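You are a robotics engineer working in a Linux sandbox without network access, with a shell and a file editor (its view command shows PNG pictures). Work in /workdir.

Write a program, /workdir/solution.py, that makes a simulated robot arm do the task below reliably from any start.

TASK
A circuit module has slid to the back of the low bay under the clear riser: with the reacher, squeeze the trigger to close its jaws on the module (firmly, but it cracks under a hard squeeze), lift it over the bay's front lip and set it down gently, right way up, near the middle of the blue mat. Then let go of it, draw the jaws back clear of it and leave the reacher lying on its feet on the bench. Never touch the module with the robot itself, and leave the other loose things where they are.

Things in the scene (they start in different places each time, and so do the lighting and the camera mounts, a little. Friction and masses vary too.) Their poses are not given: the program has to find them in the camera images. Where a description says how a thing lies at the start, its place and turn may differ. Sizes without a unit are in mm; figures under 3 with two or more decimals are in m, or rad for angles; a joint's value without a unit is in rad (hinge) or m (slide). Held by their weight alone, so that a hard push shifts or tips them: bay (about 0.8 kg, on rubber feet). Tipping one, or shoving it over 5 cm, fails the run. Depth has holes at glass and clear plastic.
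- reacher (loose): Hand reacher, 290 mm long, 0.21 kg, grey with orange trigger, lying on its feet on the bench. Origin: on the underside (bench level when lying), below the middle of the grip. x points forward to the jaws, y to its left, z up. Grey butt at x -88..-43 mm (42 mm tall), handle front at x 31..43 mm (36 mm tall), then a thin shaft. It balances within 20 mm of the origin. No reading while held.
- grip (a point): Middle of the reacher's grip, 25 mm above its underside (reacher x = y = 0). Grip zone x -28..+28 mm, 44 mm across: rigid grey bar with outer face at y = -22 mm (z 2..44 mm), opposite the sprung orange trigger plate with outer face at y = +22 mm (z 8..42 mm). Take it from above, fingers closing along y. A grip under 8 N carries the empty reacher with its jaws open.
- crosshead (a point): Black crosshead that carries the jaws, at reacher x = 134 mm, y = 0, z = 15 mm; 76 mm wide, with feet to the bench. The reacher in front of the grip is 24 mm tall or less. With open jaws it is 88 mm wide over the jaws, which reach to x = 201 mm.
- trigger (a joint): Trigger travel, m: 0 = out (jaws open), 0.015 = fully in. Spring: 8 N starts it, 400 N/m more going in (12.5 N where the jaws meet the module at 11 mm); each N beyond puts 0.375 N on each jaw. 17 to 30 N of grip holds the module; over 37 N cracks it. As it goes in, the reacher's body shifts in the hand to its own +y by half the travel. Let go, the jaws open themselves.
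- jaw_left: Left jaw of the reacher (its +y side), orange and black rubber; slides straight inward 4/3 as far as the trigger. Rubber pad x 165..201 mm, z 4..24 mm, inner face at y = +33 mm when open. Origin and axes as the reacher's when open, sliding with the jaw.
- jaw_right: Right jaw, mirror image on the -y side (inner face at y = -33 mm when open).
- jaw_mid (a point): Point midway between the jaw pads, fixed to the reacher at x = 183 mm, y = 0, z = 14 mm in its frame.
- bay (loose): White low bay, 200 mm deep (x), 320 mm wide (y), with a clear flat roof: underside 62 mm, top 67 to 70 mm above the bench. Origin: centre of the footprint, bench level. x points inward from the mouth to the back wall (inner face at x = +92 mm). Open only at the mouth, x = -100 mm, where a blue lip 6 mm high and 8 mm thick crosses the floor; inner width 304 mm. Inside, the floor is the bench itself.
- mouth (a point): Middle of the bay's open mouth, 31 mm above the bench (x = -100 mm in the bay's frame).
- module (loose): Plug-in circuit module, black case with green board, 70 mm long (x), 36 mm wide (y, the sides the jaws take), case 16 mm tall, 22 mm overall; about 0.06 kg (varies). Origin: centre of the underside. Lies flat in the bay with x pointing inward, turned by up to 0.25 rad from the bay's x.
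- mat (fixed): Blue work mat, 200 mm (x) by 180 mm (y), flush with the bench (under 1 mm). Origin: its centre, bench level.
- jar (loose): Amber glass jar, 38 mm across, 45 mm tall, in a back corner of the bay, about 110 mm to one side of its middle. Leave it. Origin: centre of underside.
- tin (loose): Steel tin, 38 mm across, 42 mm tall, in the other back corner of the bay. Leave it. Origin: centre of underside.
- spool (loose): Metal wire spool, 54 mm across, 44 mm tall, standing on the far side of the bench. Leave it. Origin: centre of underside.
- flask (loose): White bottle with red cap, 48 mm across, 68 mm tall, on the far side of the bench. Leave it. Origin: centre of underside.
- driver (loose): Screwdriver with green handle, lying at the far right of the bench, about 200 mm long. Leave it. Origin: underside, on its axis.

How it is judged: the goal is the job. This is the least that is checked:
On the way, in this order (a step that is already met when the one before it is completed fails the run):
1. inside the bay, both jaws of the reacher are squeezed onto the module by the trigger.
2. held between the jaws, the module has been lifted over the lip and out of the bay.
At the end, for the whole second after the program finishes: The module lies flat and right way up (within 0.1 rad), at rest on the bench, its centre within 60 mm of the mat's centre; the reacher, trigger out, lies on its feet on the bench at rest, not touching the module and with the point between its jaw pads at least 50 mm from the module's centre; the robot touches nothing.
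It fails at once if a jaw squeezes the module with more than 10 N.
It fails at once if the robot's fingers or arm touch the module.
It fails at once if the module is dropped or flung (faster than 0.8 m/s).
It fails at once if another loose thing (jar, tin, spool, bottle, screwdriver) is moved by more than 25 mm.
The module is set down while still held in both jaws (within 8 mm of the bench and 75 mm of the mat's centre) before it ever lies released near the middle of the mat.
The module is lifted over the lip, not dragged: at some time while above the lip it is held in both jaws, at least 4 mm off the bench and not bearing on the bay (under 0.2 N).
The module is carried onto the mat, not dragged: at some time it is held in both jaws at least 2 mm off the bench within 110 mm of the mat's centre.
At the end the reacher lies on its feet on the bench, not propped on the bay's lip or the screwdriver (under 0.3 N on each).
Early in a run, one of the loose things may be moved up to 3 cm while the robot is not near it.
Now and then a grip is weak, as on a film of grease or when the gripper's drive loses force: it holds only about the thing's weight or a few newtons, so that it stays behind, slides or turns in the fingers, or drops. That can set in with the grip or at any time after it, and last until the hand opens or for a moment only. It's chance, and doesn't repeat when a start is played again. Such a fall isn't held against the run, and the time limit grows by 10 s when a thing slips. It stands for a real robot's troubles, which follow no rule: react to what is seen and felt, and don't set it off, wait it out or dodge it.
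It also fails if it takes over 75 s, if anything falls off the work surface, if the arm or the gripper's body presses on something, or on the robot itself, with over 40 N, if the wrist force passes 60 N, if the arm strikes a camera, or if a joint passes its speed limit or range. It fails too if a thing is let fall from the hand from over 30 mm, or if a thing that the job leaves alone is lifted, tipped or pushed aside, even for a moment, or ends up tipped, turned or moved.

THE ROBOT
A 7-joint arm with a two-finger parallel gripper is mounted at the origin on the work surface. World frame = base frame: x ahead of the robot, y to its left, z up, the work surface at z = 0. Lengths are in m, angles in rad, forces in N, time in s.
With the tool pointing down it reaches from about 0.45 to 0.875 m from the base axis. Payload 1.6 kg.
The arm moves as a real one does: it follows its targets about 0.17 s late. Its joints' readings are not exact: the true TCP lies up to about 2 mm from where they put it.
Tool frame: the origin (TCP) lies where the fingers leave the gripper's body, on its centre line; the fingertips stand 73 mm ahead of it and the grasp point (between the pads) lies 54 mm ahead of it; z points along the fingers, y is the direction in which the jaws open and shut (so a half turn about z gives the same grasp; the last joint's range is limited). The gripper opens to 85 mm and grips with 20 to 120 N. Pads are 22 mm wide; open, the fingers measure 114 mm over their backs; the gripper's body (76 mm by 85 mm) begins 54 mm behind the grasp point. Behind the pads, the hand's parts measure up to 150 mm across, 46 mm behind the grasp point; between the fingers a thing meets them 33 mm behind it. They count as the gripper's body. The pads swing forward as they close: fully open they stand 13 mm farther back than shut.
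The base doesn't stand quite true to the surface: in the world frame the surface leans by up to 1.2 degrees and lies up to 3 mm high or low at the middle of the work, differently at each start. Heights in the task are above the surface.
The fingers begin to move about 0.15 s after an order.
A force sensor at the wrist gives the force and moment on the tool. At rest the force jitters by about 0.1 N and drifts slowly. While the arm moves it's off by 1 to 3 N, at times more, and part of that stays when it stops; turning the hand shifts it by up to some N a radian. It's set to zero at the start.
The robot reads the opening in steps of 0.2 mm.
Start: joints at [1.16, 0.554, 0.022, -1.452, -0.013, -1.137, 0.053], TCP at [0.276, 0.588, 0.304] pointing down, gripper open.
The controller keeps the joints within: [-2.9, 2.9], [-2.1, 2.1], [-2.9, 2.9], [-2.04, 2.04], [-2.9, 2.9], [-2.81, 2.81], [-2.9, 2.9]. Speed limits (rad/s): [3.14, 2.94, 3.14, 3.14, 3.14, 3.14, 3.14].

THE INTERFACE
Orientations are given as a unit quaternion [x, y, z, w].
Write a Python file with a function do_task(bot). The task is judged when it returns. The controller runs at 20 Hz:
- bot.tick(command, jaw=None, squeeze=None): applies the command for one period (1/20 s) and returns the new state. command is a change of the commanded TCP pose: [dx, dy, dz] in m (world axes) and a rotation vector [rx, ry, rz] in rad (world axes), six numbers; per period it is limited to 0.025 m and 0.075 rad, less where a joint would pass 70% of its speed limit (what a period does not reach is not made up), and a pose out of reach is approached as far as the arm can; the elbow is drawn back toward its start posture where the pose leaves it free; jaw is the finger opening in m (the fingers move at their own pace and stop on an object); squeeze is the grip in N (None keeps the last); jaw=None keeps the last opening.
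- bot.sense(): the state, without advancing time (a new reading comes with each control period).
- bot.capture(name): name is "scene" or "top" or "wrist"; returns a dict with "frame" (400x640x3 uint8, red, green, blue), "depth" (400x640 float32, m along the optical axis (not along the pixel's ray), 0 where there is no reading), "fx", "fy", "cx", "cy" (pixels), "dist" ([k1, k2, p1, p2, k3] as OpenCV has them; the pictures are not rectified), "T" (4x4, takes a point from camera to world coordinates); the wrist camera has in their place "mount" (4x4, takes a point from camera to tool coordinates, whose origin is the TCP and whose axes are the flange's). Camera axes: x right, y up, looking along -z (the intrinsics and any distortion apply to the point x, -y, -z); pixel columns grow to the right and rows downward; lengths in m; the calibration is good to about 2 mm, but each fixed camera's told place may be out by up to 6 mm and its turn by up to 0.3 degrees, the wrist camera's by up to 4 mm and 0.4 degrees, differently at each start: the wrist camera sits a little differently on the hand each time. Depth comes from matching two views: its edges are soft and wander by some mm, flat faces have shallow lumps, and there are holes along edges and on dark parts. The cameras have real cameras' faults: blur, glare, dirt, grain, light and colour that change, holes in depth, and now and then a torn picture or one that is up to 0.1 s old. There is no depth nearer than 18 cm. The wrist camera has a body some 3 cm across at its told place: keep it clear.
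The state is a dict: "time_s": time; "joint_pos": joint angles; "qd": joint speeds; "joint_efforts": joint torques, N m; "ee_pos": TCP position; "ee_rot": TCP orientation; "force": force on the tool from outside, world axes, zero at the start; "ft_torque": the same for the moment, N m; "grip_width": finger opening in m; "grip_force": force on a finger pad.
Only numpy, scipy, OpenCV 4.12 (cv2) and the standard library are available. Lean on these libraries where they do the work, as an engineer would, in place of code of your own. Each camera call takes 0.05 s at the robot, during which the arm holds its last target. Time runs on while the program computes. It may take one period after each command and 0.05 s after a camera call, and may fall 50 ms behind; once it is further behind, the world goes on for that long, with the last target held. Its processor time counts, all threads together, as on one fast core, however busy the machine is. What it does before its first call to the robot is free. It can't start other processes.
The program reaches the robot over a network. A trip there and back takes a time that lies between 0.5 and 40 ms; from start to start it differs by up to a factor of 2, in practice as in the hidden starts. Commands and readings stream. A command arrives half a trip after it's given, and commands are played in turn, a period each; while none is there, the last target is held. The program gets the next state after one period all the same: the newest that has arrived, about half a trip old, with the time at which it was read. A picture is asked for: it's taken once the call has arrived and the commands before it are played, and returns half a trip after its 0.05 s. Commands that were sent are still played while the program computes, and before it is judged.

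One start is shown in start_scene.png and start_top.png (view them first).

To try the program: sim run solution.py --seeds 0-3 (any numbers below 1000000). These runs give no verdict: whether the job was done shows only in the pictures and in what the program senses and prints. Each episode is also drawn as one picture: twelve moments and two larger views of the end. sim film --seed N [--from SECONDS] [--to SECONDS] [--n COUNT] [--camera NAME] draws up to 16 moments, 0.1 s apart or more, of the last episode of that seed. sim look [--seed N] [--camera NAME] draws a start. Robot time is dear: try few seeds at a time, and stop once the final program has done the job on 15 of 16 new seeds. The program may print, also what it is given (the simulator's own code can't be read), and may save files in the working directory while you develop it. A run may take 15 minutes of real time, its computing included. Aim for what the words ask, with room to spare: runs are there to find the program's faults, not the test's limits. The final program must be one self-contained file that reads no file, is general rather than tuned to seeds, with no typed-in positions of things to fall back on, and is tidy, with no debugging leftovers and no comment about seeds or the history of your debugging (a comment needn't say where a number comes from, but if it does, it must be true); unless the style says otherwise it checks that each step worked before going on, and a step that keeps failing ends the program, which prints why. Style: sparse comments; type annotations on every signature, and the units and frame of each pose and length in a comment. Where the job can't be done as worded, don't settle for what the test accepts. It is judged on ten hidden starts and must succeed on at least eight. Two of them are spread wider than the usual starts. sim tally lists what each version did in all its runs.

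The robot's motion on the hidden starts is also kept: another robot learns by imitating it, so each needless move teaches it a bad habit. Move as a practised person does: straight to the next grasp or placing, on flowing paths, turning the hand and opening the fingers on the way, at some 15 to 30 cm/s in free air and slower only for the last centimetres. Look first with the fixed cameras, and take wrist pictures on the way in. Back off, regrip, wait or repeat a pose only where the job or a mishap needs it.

View /workdir/start_scene.png

View /workdir/start_top.png

```bash
cd /workdir; ls -la; sim --help; sim run --help; sim look --help; sim film --help; nproc; python3 -c "import cv2,scipy,numpy,sys;print(sys.version,cv2.__version__,scipy.__version__,numpy.__version__)"; python3 -c "import matplotlib"
```

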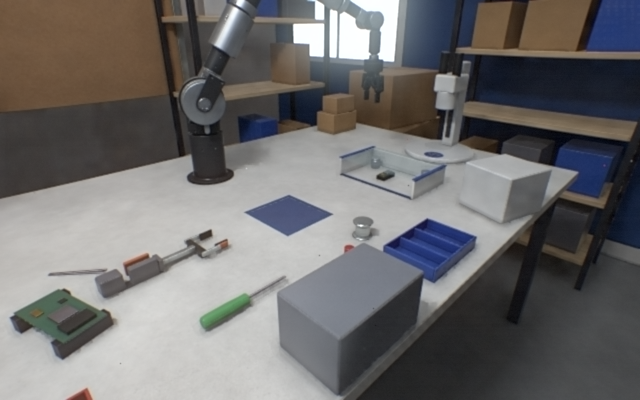

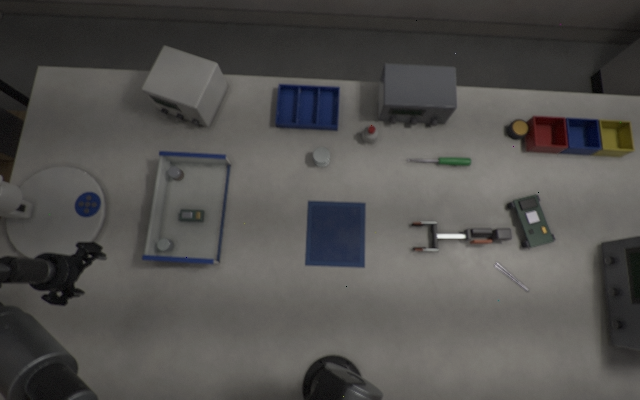

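```text
total 568
drwxr-xr-x  3 agent agent   4096 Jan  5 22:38 .
drwxr-xr-x 23 root  root    4096 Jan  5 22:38 ..
drwxr-xr-x  2 agent agent   4096 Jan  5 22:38 pics
-rw-r--r--  1 agent agent 281144 Jan  1  1970 start_scene.png
-rw-r--r--  1 agent agent 283275 Jan  1  1970 start_top.png
usage: sim [-h] {run,look,film,tally} ...

positional arguments:
  {run,look,film,tally}

options:
  -h, --help            show this help message and exit
usage: sim run [-h] [--seeds SEEDS] [--film] program

positional arguments:
  program

options:
  -h, --help     show this help message and exit
  --seeds SEEDS
  --film
usage: sim look [-h] [--seed SEED] [--camera CAMERA]

options:
  -h, --help       show this help message and exit
  --seed SEED
  --camera CAMERA
usage: sim film [-h] [--seed SEED] [--from START] [--to STOP] [--n N]
                [--camera CAMERA]

options:
  -h, --help       show this help message and exit
  --seed SEED
  --from START
  --to STOP
  --n N
  --camera CAMERA
4
3.13.15 (main, Aug  5 2026, 12:25:43) [GCC 15.3.0] 4.12.0 1.16.1 2.3.5
Traceback (most recent call last):
  File "<string>", line 1, in <module>
    import matplotlib
ModuleNotFoundError: No module named 'matplotlib'
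```

```bash
cd /workdir; mkdir -p data; cat > grab.py <<'E'
import pickle, os, numpy as np
def do_task(bot):
    s=bot.sense()
    d={'state':s}
    for n in ['top','scene','wrist']:
        d[n]=bot.capture(n)
    d['top2']=bot.capture('top')
    k=len(os.listdir('/workdir/data'))
    h=abs(hash(d['top']['T'].tobytes()))%100000
    pickle.dump(d,open(f'/workdir/data/g{h}.pkl','wb'))
    print(h, s)
    for n in ['top','scene','wrist']:
        print(n,{k:np.round(v,3).tolist() for k,v in d[n].items() if k not in('frame','depth')})
E
time sim run grab.py --seeds 0-3; ls data pics; sim look --seed 5 --camera top; sim tally
```

```text
seed 0: ran (1.62 s)
  peaks (forces smoothed over 0.04 s; joint_speed as a share of its limit): {'wrist_N': 0.02, 'joint_speed': 0.0}
  printed:
    55948 {'time_s': 0.0, 'joint_pos': array([ 1.16018352,  0.55437193,  0.0225108 , -1.45152882, -0.01292175,
           -1.13662432,  0.05284221]), 'qd': array([-2.04489170e-03, -8.86707537e-04, -1.62509885e-03, -4.24526822e-04,
            1.02821188e-03,  3.76450464e-03,  9.59617081e-05]), 'joint_efforts': array([-1.36909416e-01, -4.15323519e+01, -1.78072083e+00,  1.41924791e+01,
           -5.42805360e-01, -3.15312033e-02,  8.41590593e-03]), 'ee_pos': array([0.27608333, 0.5884588 , 0.30341755]), 'ee_rot': array([ 8.44024933e-01,  5.36303789e-01, -3.58195871e-04,  1.74832654e-04]), 'force': array([0., 0., 0.]), 'ft_torque': array([-0.00343315, -0.00222069, -0.005164  ]), 'grip_force': 0.0, 'grip_width': 0.085376}
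    top {'fx': 384.217, 'fy': 384.094, 'cx': 321.667, 'cy': 199.239, 'dist': [0.008, -0.05, -0.0, -0.0, 0.033], 'T': [[-0.025, 0.976, -0.218, 0.266], [-1.0, -0.027, -0.008, 0.036], [-0.013, 0.218, 0.976, 1.169], [0.0, 0.0, 0.0, 1.0]]}
    scene {'fx': 366.478, 'fy': 366.478, 'cx': 319.5, 'cy': 199.5, 'dist': [-0.05, 0.06, 0.0, 0.0, 0.0], 'T': [[0.706, -0.314, 0.635, 1.163], [0.708, 0.3, -0.639, -0.602], [0.01, 0.901, 0.434, 0.499], [0.0, 0.0, 0.0, 1.0]]}
    wrist {'fx': 463.71, 'fy': 463.77, 'cx': 320.42, 'cy': 199.98, 'dist': [0.007, -0.056, -0.0, 0.0, 0.038], 'mount': [[0.0, 0.946, 0.323, 0.082], [1.0, -0.001, 0.001, -0.023], [0.001, 0.323, -0.946, -0.069], [0.0, 0.0, 0.0, 1.0]]}
seed 1: ran (1.64 s)
  peaks (forces smoothed over 0.04 s; joint_speed as a share of its limit): {'wrist_N': 0.03, 'joint_speed': 0.0}
  printed:
    23222 {'time_s': 0.0, 'joint_pos': array([ 1.16023682,  0.55438553,  0.02247403, -1.45155525, -0.012911  ,
           -1.13655714,  0.0527884 ]), 'qd': array([-0.00160058, -0.00015092,  0.00225936,  0.00176784,  0.00093352,
            0.00111575,  0.00117077]), 'joint_efforts': array([-1.00199934e+00, -4.08435848e+01, -1.87352646e+00,  1.43422594e+01,
           -5.58198876e-01,  5.18557678e-03,  8.28291490e-03]), 'ee_pos': array([0.27606855, 0.58846832, 0.3034002 ]), 'ee_rot': array([ 8.44005731e-01,  5.36334017e-01, -3.44689485e-04,  1.70803447e-04]), 'force': array([0., 0., 0.]), 'ft_torque': array([ 0.00509589, -0.01165915,  0.00344948]), 'grip_force': 0.0, 'grip_width': 0.085376}
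    top {'fx': 384.217, 'fy': 384.094, 'cx': 321.667, 'cy': 199.239, 'dist': [0.008, -0.05, -0.0, -0.0, 0.033], 'T': [[-0.039, 0.977, -0.21, 0.268], [-0.999, -0.04, 0.0, 0.061], [-0.008, 0.21, 0.978, 1.191], [0.0, 0.0, 0.0, 1.0]]}
    scene {'fx': 366.478, 'fy': 366.478, 'cx': 319.5, 'cy': 199.5, 'dist': [-0.05, 0.06, 0.0, 0.0, 0.0], 'T': [[0.717, -0.274, 0.64, 1.173], [0.697, 0.288, -0.657, -0.618], [-0.004, 0.918, 0.398, 0.456], [0.0, 0.0, 0.0, 1.0]]}
    wrist {'fx': 463.71, 'fy': 463.77, 'cx': 320.42, 'cy': 199.98, 'dist': [0.007, -0.056, -0.0, 0.0, 0.038], 'mount': [[0.0, 0.946, 0.323, 0.082], [1.0, -0.001, 0.001, -0.023], [0.001, 0.323, -0.946, -0.069], [0.0, 0.0, 0.0, 1.0]]}
seed 2: ran (1.59 s)
  peaks (forces smoothed over 0.04 s; joint_speed as a share of its limit): {'wrist_N': 0.02, 'joint_speed': 0.0}
  printed:
    33521 {'time_s': 0.0, 'joint_pos': array([ 1.16024059,  0.55373028,  0.02249097, -1.45153361, -0.01294433,
           -1.13653009,  0.05280668]), 'qd': array([ 0.00113547,  0.00060152,  0.00111294, -0.00116236,  0.0007984 ,
            0.000144  ,  0.00035819]), 'joint_efforts': array([-1.16085930e-03, -4.61254063e+01, -1.76531894e+00,  1.41657357e+01,
           -5.35153289e-01, -3.72331008e-02, -1.45952269e-03]), 'ee_pos': array([0.27606534, 0.58847276, 0.30383463]), 'ee_rot': array([ 8.44002120e-01,  5.36339836e-01, -4.70683510e-05, -1.80458800e-05]), 'force': array([0., 0., 0.]), 'ft_torque': array([ 0.00128338,  0.00669548, -0.00364661]), 'grip_force': 0.0, 'grip_width': 0.085376}
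    top {'fx': 384.217, 'fy': 384.094, 'cx': 321.667, 'cy': 199.239, 'dist': [0.008, -0.05, -0.0, -0.0, 0.033], 'T': [[-0.099, 0.969, -0.225, 0.256], [-0.995, -0.099, 0.011, 0.06], [-0.012, 0.225, 0.974, 1.191], [0.0, 0.0, 0.0, 1.0]]}
    scene {'fx': 366.478, 'fy': 366.478, 'cx': 319.5, 'cy': 199.5, 'dist': [-0.05, 0.06, 0.0, 0.0, 0.0], 'T': [[0.699, -0.302, 0.648, 1.18], [0.715, 0.308, -0.628, -0.597], [-0.01, 0.902, 0.432, 0.483], [0.0, 0.0, 0.0, 1.0]]}
    wrist {'fx': 463.71, 'fy': 463.77, 'cx': 320.42, 'cy': 199.98, 'dist': [0.007, -0.056, -0.0, 0.0, 0.038], 'mount': [[0.0, 0.946, 0.323, 0.082], [1.0, -0.001, 0.001, -0.023], [0.001, 0.323, -0.946, -0.069], [0.0, 0.0, 0.0, 1.0]]}
seed 3: ran (1.62 s)
  peaks (forces smoothed over 0.04 s; joint_speed as a share of its limit): {'wrist_N': 0.03, 'joint_speed': 0.0}
  printed:
    10733 {'time_s': 0.0, 'joint_pos': array([ 1.16018007,  0.55372495,  0.02245333, -1.45153672, -0.0128831 ,
           -1.13656583,  0.05281534]), 'qd': array([ 2.26851278e-06,  1.16353547e-03, -2.68195935e-04, -1.40713209e-04,
           -7.18784367e-06, -1.51900794e-03, -1.37981116e-04]), 'joint_efforts': array([ 7.49566284e-01, -4.60790024e+01, -1.48753551e+00,  1.41644884e+01,
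           -5.02718693e-01, -2.95677421e-02,  1.01716936e-02]), 'ee_pos': array([0.27610201, 0.58843971, 0.30383637]), 'ee_rot': array([ 8.44036153e-01,  5.36286274e-01, -7.12605448e-05, -2.27039433e-05]), 'force': array([0., 0., 0.]), 'ft_torque': array([-0.00339153, -0.00471484, -0.00720982]), 'grip_force': 0.0, 'grip_width': 0.085376}
    top {'fx': 384.217, 'fy': 384.094, 'cx': 321.667, 'cy': 199.239, 'dist': [0.008, -0.05, -0.0, -0.0, 0.033], 'T': [[0.023, 0.977, -0.212, 0.249], [-1.0, 0.02, -0.016, 0.053], [-0.011, 0.212, 0.977, 1.186], [0.0, 0.0, 0.0, 1.0]]}
    scene {'fx': 366.478, 'fy': 366.478, 'cx': 319.5, 'cy': 199.5, 'dist': [-0.05, 0.06, 0.0, 0.0, 0.0], 'T': [[0.702, -0.327, 0.633, 1.171], [0.712, 0.307, -0.631, -0.609], [0.012, 0.894, 0.448, 0.498], [0.0, 0.0, 0.0, 1.0]]}
    wrist {'fx': 463.71, 'fy': 463.77, 'cx': 320.42, 'cy': 199.98, 'dist': [0.007, -0.056, -0.0, 0.0, 0.038], 'mount': [[0.0, 0.946, 0.323, 0.082], [1.0, -0.001, 0.001, -0.023], [0.001, 0.323, -0.946, -0.069], [0.0, 0.0, 0.0, 1.0]]}
4 run
data:
g10733.pkl
g23222.pkl
g33521.pkl
g55948.pkl

pics:
picture: /workdir/pics/look_1.png
version 1, grab.py: 4 runs, on seeds 0-3; peak wrist force 0 N, highest fall 0 mm, largest shift of a thing to be left alone 0 mm
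The program as it stands hasn't run.

real	0m5.499s
user	0m0.027s
sys	0m0.000s
```

```bash
cd /workdir; sim run grab.py --seeds 4-15 | grep -E "^seed|^    [0-9]+ " | cut -c1-30; cat > v.py <<'E'
import pickle,glob,cv2,numpy as np,os
fs=sorted(glob.glob('data/g*.pkl'),key=os.path.getmtime)
D=[pickle.load(open(f,'rb')) for f in fs]
print(fs)
for n in ['top','scene']:
  ims=[d[n]['frame'][:,:,::-1] for d in D[:12]]
  cv2.imwrite(f'pics/{n}.png',np.vstack([np.hstack(ims[i:i+3]) for i in range(0,12,3)]))
E
python3 v.py
```

View /workdir/pics/top.png

View /workdir/pics/scene.png

```text
seed 4: ran (1.59 s)
    26381 {'time_s': 0.0, 'joi
seed 5: ran (1.62 s)
    22748 {'time_s': 0.0, 'joi
seed 6: ran (1.58 s)
    32519 {'time_s': 0.0, 'joi
seed 7: ran (1.62 s)
    48698 {'time_s': 0.0, 'joi
seed 8: ran (1.57 s)
    88856 {'time_s': 0.0, 'joi
seed 9: ran (1.59 s)
    23909 {'time_s': 0.0, 'joi
seed 10: ran (1.59 s)
    27195 {'time_s': 0.0, 'joi
seed 11: ran (1.57 s)
    79100 {'time_s': 0.0, 'joi
seed 12: ran (1.58 s)
    78882 {'time_s': 0.0, 'joi
seed 13: ran (1.58 s)
    83851 {'time_s': 0.0, 'joi
seed 14: ran (1.62 s)
    11772 {'time_s': 0.0, 'joi
seed 15: ran (1.62 s)
    72938 {'time_s': 0.0, 'joi
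['data/g10733.pkl', 'data/g33521.pkl', 'data/g23222.pkl', 'data/g55948.pkl', 'data/g22748.pkl', 'data/g32519.pkl', 'data/g26381.pkl', 'data/g48698.pkl', 'data/g88856.pkl', 'data/g27195.pkl', 'data/g79100.pkl', 'data/g23909.pkl', 'data/g78882.pkl', 'data/g83851.pkl', 'data/g72938.pkl', 'data/g11772.pkl']
```

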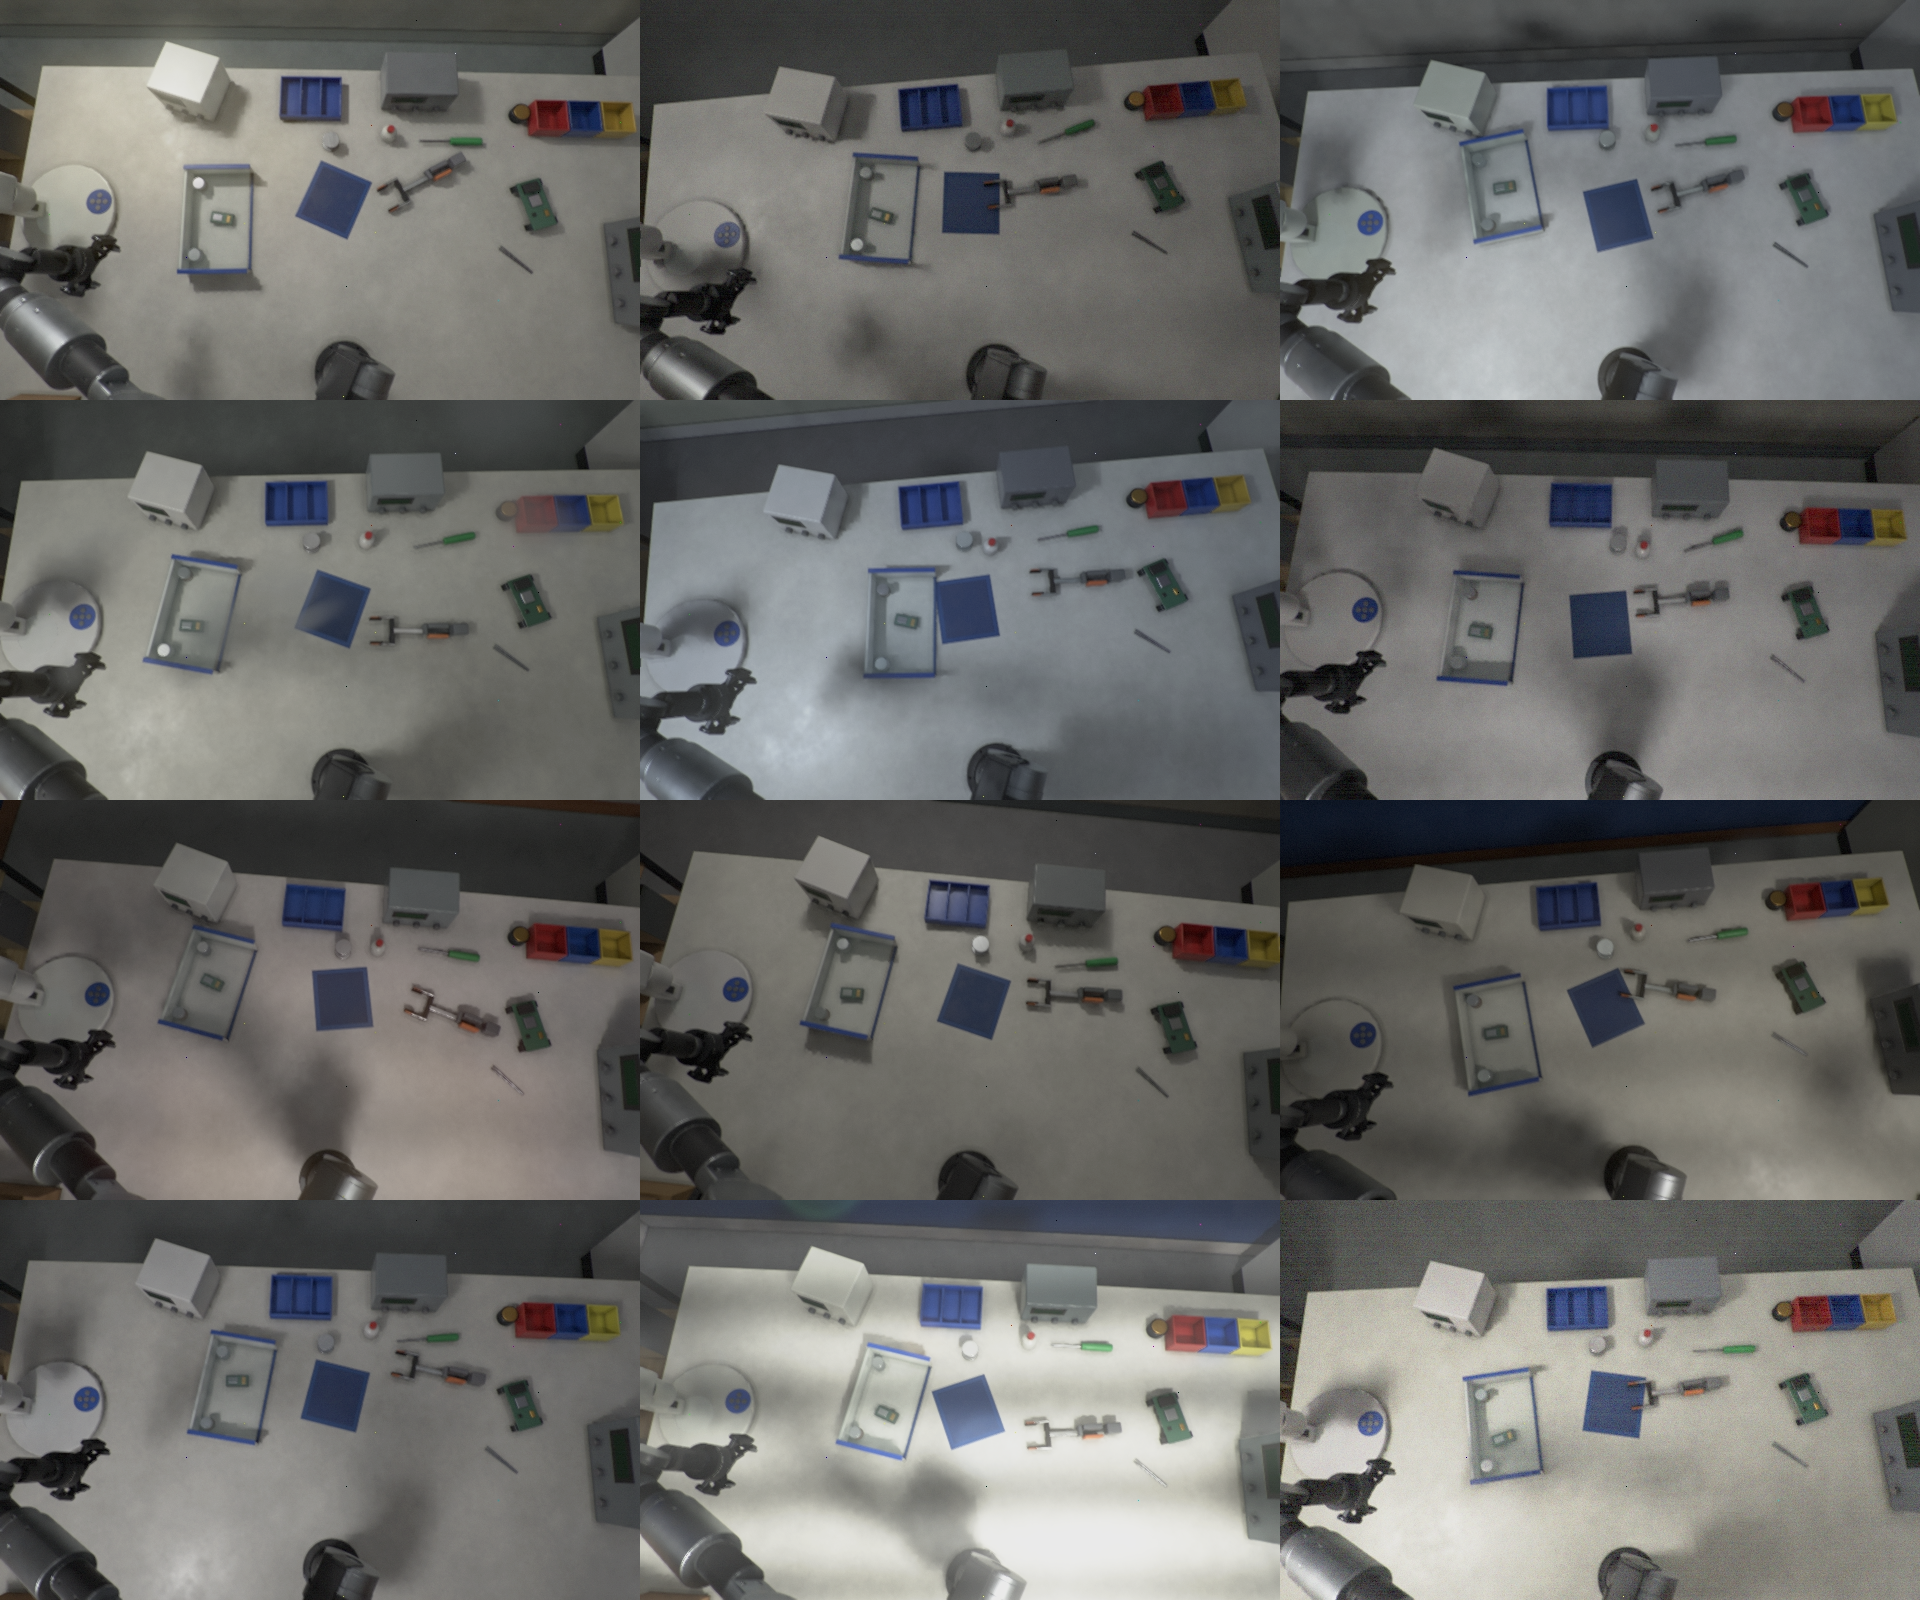

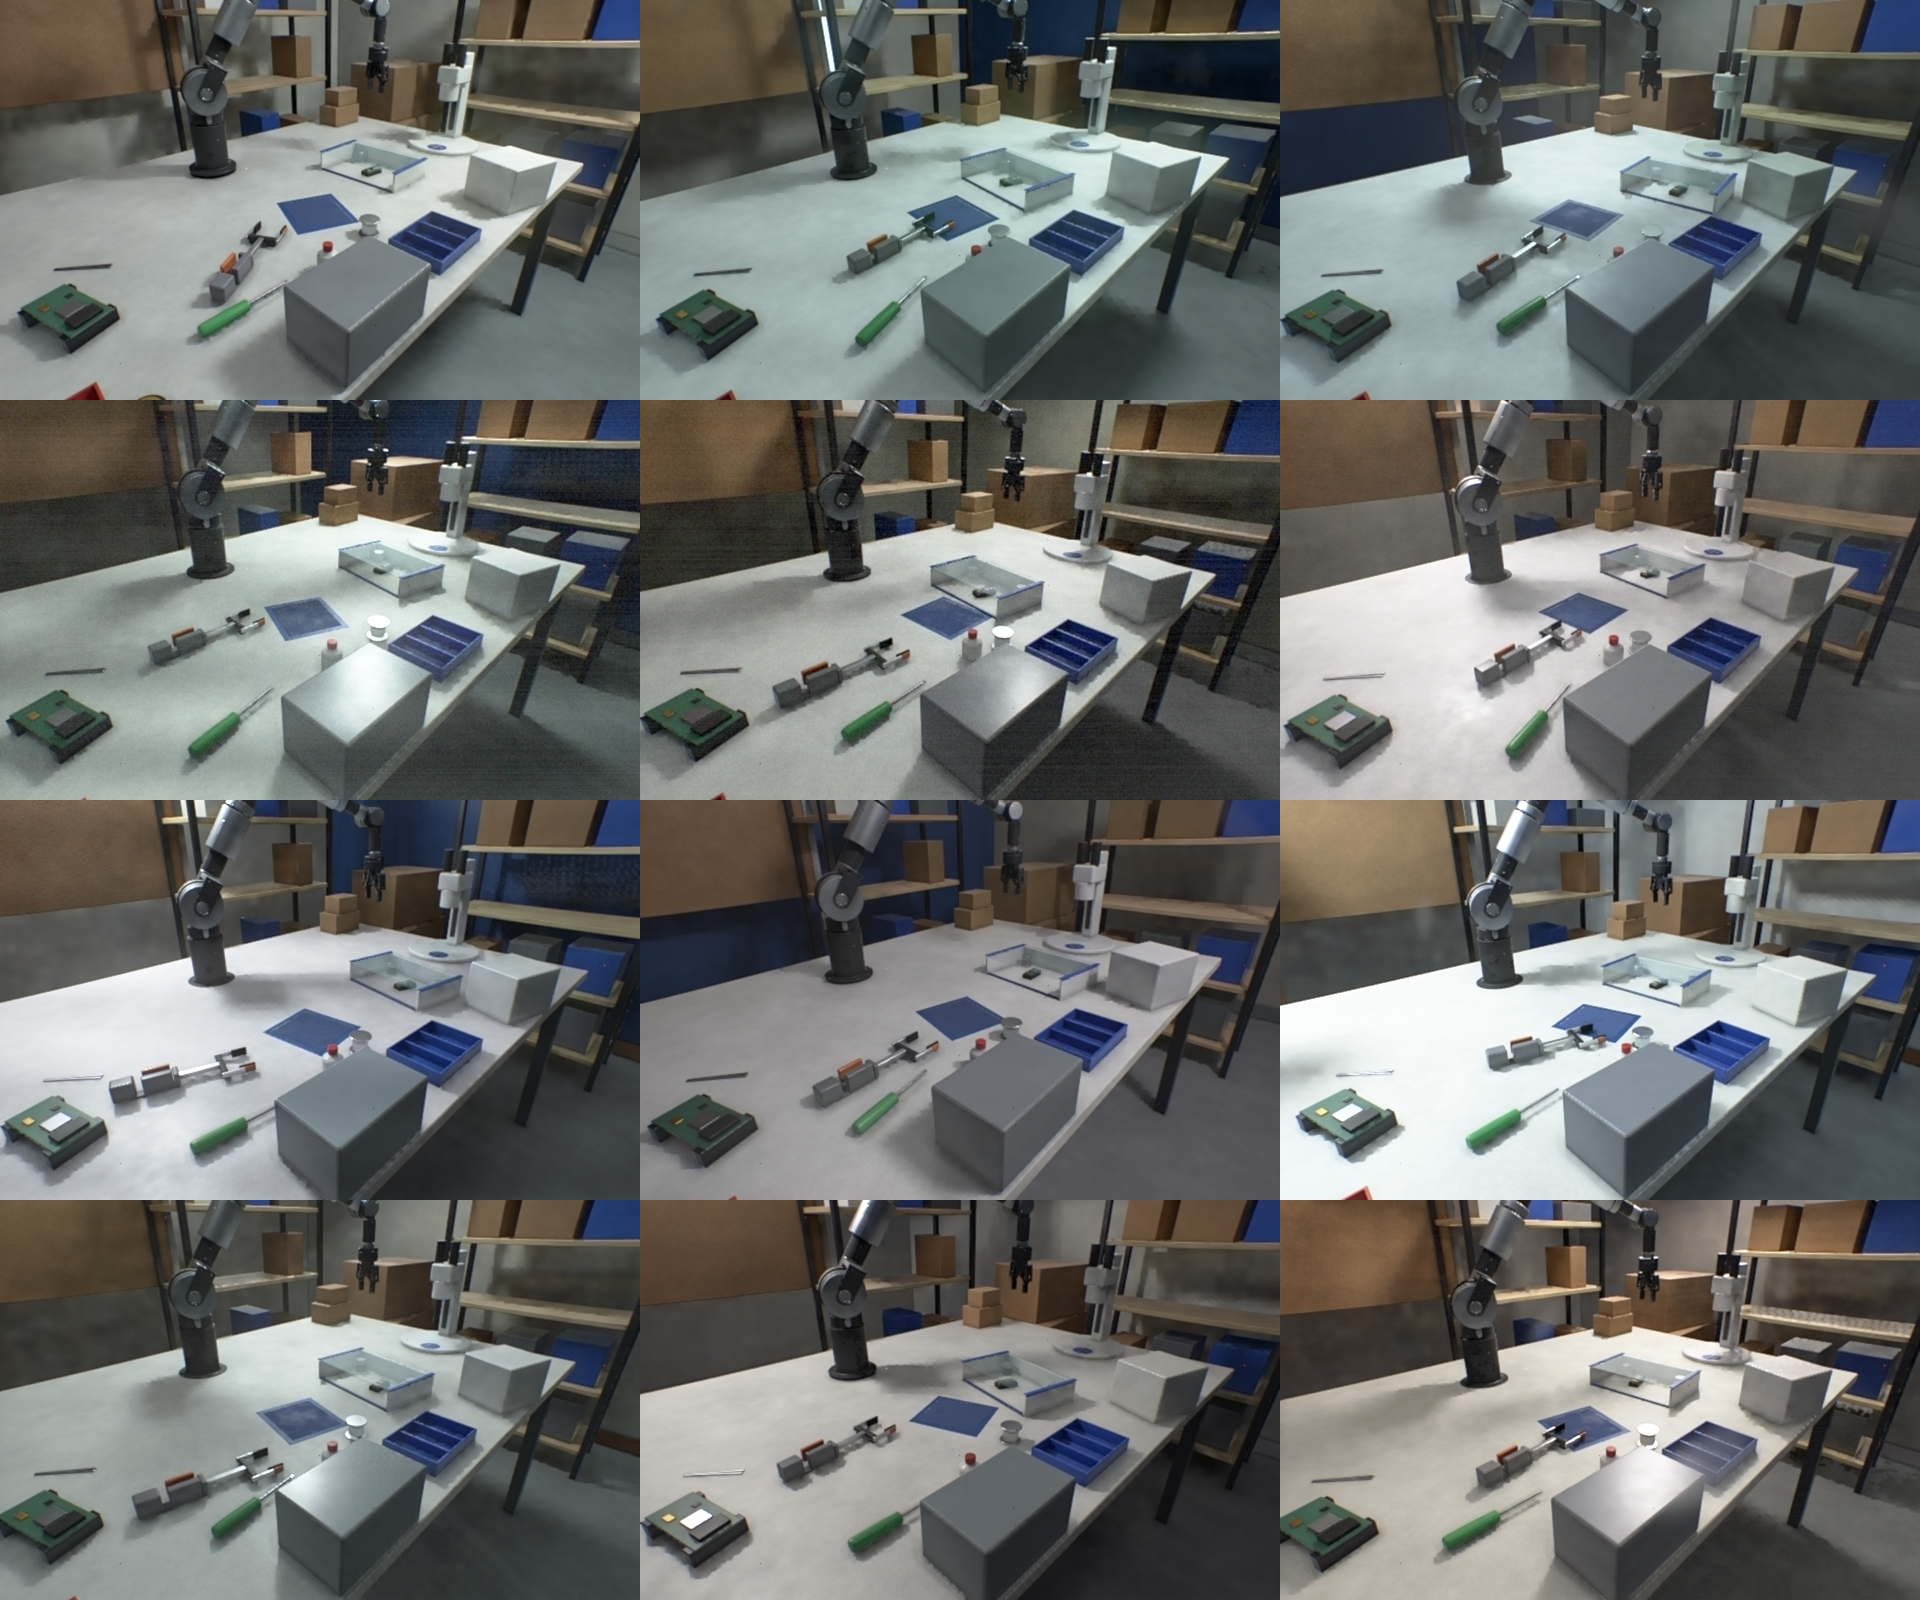

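```bash
cd /workdir; i=0; for h in 55948 23222 33521 10733 26381 22748 32519 48698 88856 23909 27195 79100 78882 83851 11772 72938; do mv data/g$h.pkl data/s$i.pkl; i=$((i+1)); done; ls data
cat > u.py <<'E'
import pickle,cv2,numpy as np
from scipy.spatial.transform import Rotation as Rot
def load(i): return pickle.load(open(f'/workdir/data/s{i}.pkl','rb'))
def K(c): return np.array([[c['fx'],0,c['cx']],[0,c['fy'],c['cy']],[0,0,1.]])
def proj(c,T,P):
    q=(P.reshape(-1,3)-T[:3,3])@T[:3,:3]*[1,-1,-1]
    uv,_=cv2.projectPoints(q,np.zeros(3),np.zeros(3),K(c),np.array(c['dist'],float))
    return uv.reshape(P.shape[:-1]+(2,))
def cloud(c,T):
    u,v=np.meshgrid(np.arange(640.),np.arange(400.))
    n=cv2.undistortPoints(np.stack([u,v],-1).reshape(-1,1,2),K(c),np.array(c['dist'],float)).reshape(400,640,2)
    d=c['depth']
    q=np.stack([n[...,0]*d,-n[...,1]*d,-d],-1)
    return q@T[:3,:3].T+T[:3,3]
def plane(P,ok):
    p=P[ok&(abs(P[...,2])<.03)&(P[...,0]>.25)&(P[...,0]<.85)&(abs(P[...,1])<.6)]
    A=np.c_[p[:,0]-.55,p[:,1],np.ones(len(p))];m=np.ones(len(p),bool)
    for t in [.01,.006,.004,.004]:
        w=np.linalg.lstsq(A[m],p[m,2],rcond=None)[0];r=p[:,2]-A@w;m=abs(r)<t
    return w,r[m].std(),m.mean()
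E
cat > v.py <<'E'
from u import *
rows=[]
for i in range(16):
    d=load(i)
    for n in ['top','top2','scene']:
        c=d[n];P=cloud(c,c['T']);w,s,f=plane(P,c['depth']>0);print(i,n,np.round(w*1000,1),round(s*1000,1),round(f,2),end=' | ')
    print()
    c=d['top'];P=cloud(c,c['T']);w,s,f=plane(P,c['depth']>0)
    if i<4:
        Y,X=np.meshgrid(np.arange(.6,-.5,-.00125),np.arange(.85,.25,-.00125))
        G=np.stack([X,Y,w[0]*(X-.55)+w[1]*Y+w[2]+.02],-1)
        uv=proj(c,c['T'],G).astype(np.float32)
        im=cv2.remap(c['frame'],uv,None,cv2.INTER_CUBIC)[...,::-1]
        h=P[...,2]-(w[0]*(P[...,0]-.55)+w[1]*P[...,1]+w[2])
        hc=cv2.applyColorMap(np.clip((h+.01)/.08*255,0,255).astype(np.uint8),cv2.COLORMAP_JET);hc[c['depth']==0]=0
        rows.append(np.hstack([im,cv2.remap(hc,uv,None,cv2.INTER_NEAREST)]))
cv2.imwrite('pics/a.png',np.vstack(rows))
cv2.imwrite('pics/b.png',np.hstack([load(i)['wrist']['frame'][...,::-1] for i in range(2)]))
E
python3 v.py
```

View /workdir/pics/a.png

View /workdir/pics/b.png

```text
s0.pkl
s1.pkl
s10.pkl
s11.pkl
s12.pkl
s13.pkl
s14.pkl
s15.pkl
s2.pkl
s3.pkl
s4.pkl
s5.pkl
s6.pkl
s7.pkl
s8.pkl
s9.pkl
0 top [-0.8 12.5  4.5] 2.1 0.74 | 0 top2 [-1.  12.8  4.3] 2.1 0.74 | 0 scene [-4.5 15.3  9.3] 1.5 0.89 | 
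1 top [-16.3   3.6  -8.5] 2.1 0.7 | 1 top2 [-16.6   3.9  -8.5] 2.1 0.7 | 1 scene [-15.6   2.3  -2. ] 1.5 0.85 | 
2 top [ 7.3 14.   4.6] 2.1 0.73 | 2 top2 [ 7.1 14.2  4.7] 2.1 0.74 | 2 scene [ 3.6 19.6 -0.3] 1.5 0.83 | 
3 top [19.3  2.6 -0. ] 2.1 0.73 | 3 top2 [19.9  2.3 -0. ] 2.1 0.72 | 3 scene [20.7  4.6 -4.9] 1.5 0.84 | 
4 top [-12.4  -3.8  -4.9] 2.1 0.71 | 4 top2 [-11.9  -3.8  -4.8] 2.1 0.71 | 4 scene [-14.5  -2.1   6.2] 1.5 0.86 | 
5 top [-0.7 17.6 -1.6] 2.1 0.71 | 5 top2 [-0.6 17.8 -1.5] 2.1 0.71 | 5 scene [-3.3 15.4 -3. ] 1.5 0.81 | 
6 top [-12.5  -1.1   6.8] 2.1 0.73 | 6 top2 [-13.8  -1.2   6.6] 2.1 0.73 | 6 scene [-12.5   4.4   4.8] 1.5 0.88 | 
7 top [13.7 15.5  1.5] 2.1 0.72 | 7 top2 [13.7 15.1  1.6] 2.1 0.72 | 7 scene [ 5.9 17.6  3.4] 1.5 0.85 | 
8 top [-5.8 -1.5  6. ] 2.1 0.74 | 8 top2 [-6.4 -1.4  5.8] 2.1 0.74 | 8 scene [-4.8 -4.9 -6.8] 1.5 0.84 | 
9 top [-11.9  -7.8  -0.1] 2.1 0.72 | 9 top2 [-13.2  -7.7  -0.1] 2.1 0.71 | 9 scene [-12.6  -2.1   1.8] 1.5 0.86 | 
10 top [-13.9  11.1  -2.5] 2.1 0.71 | 10 top2 [-14.4  11.5  -2.6] 2.1 0.7 | 10 scene [-10.8  10.2   3.6] 1.5 0.85 | 
11 top [ 4.9 -7.8 -5.1] 2.1 0.7 | 11 top2 [ 5.5 -7.8 -5.1] 2.1 0.7 | 11 scene [ 4.9 -6.8 -1.6] 1.5 0.86 | 
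12 top [16.8 -5.9  0.3] 2.1 0.73 | 12 top2 [17.  -6.3  0.4] 2.1 0.73 | 12 scene [ 16.4 -11.6  -5.2] 1.5 0.85 | 
13 top [-8.1  5.6  2.5] 2.1 0.72 | 13 top2 [-7.8  5.3  2.4] 2.1 0.72 | 13 scene [-8.5  4.6 -2.1] 1.5 0.84 | 
14 top [ 9.2 -8.6  3.9] 2.1 0.73 | 14 top2 [ 9.  -8.5  3.9] 2.1 0.74 | 14 scene [ 9.6 -2.5  2.1] 1.5 0.87 | 
15 top [ 0.3 17.3 -0.7] 2.1 0.71 | 15 top2 [ 1.4 17.5 -0.5] 2.1 0.71 | 15 scene [ 3.9 19.7 -7.3] 1.4 0.81 |
```

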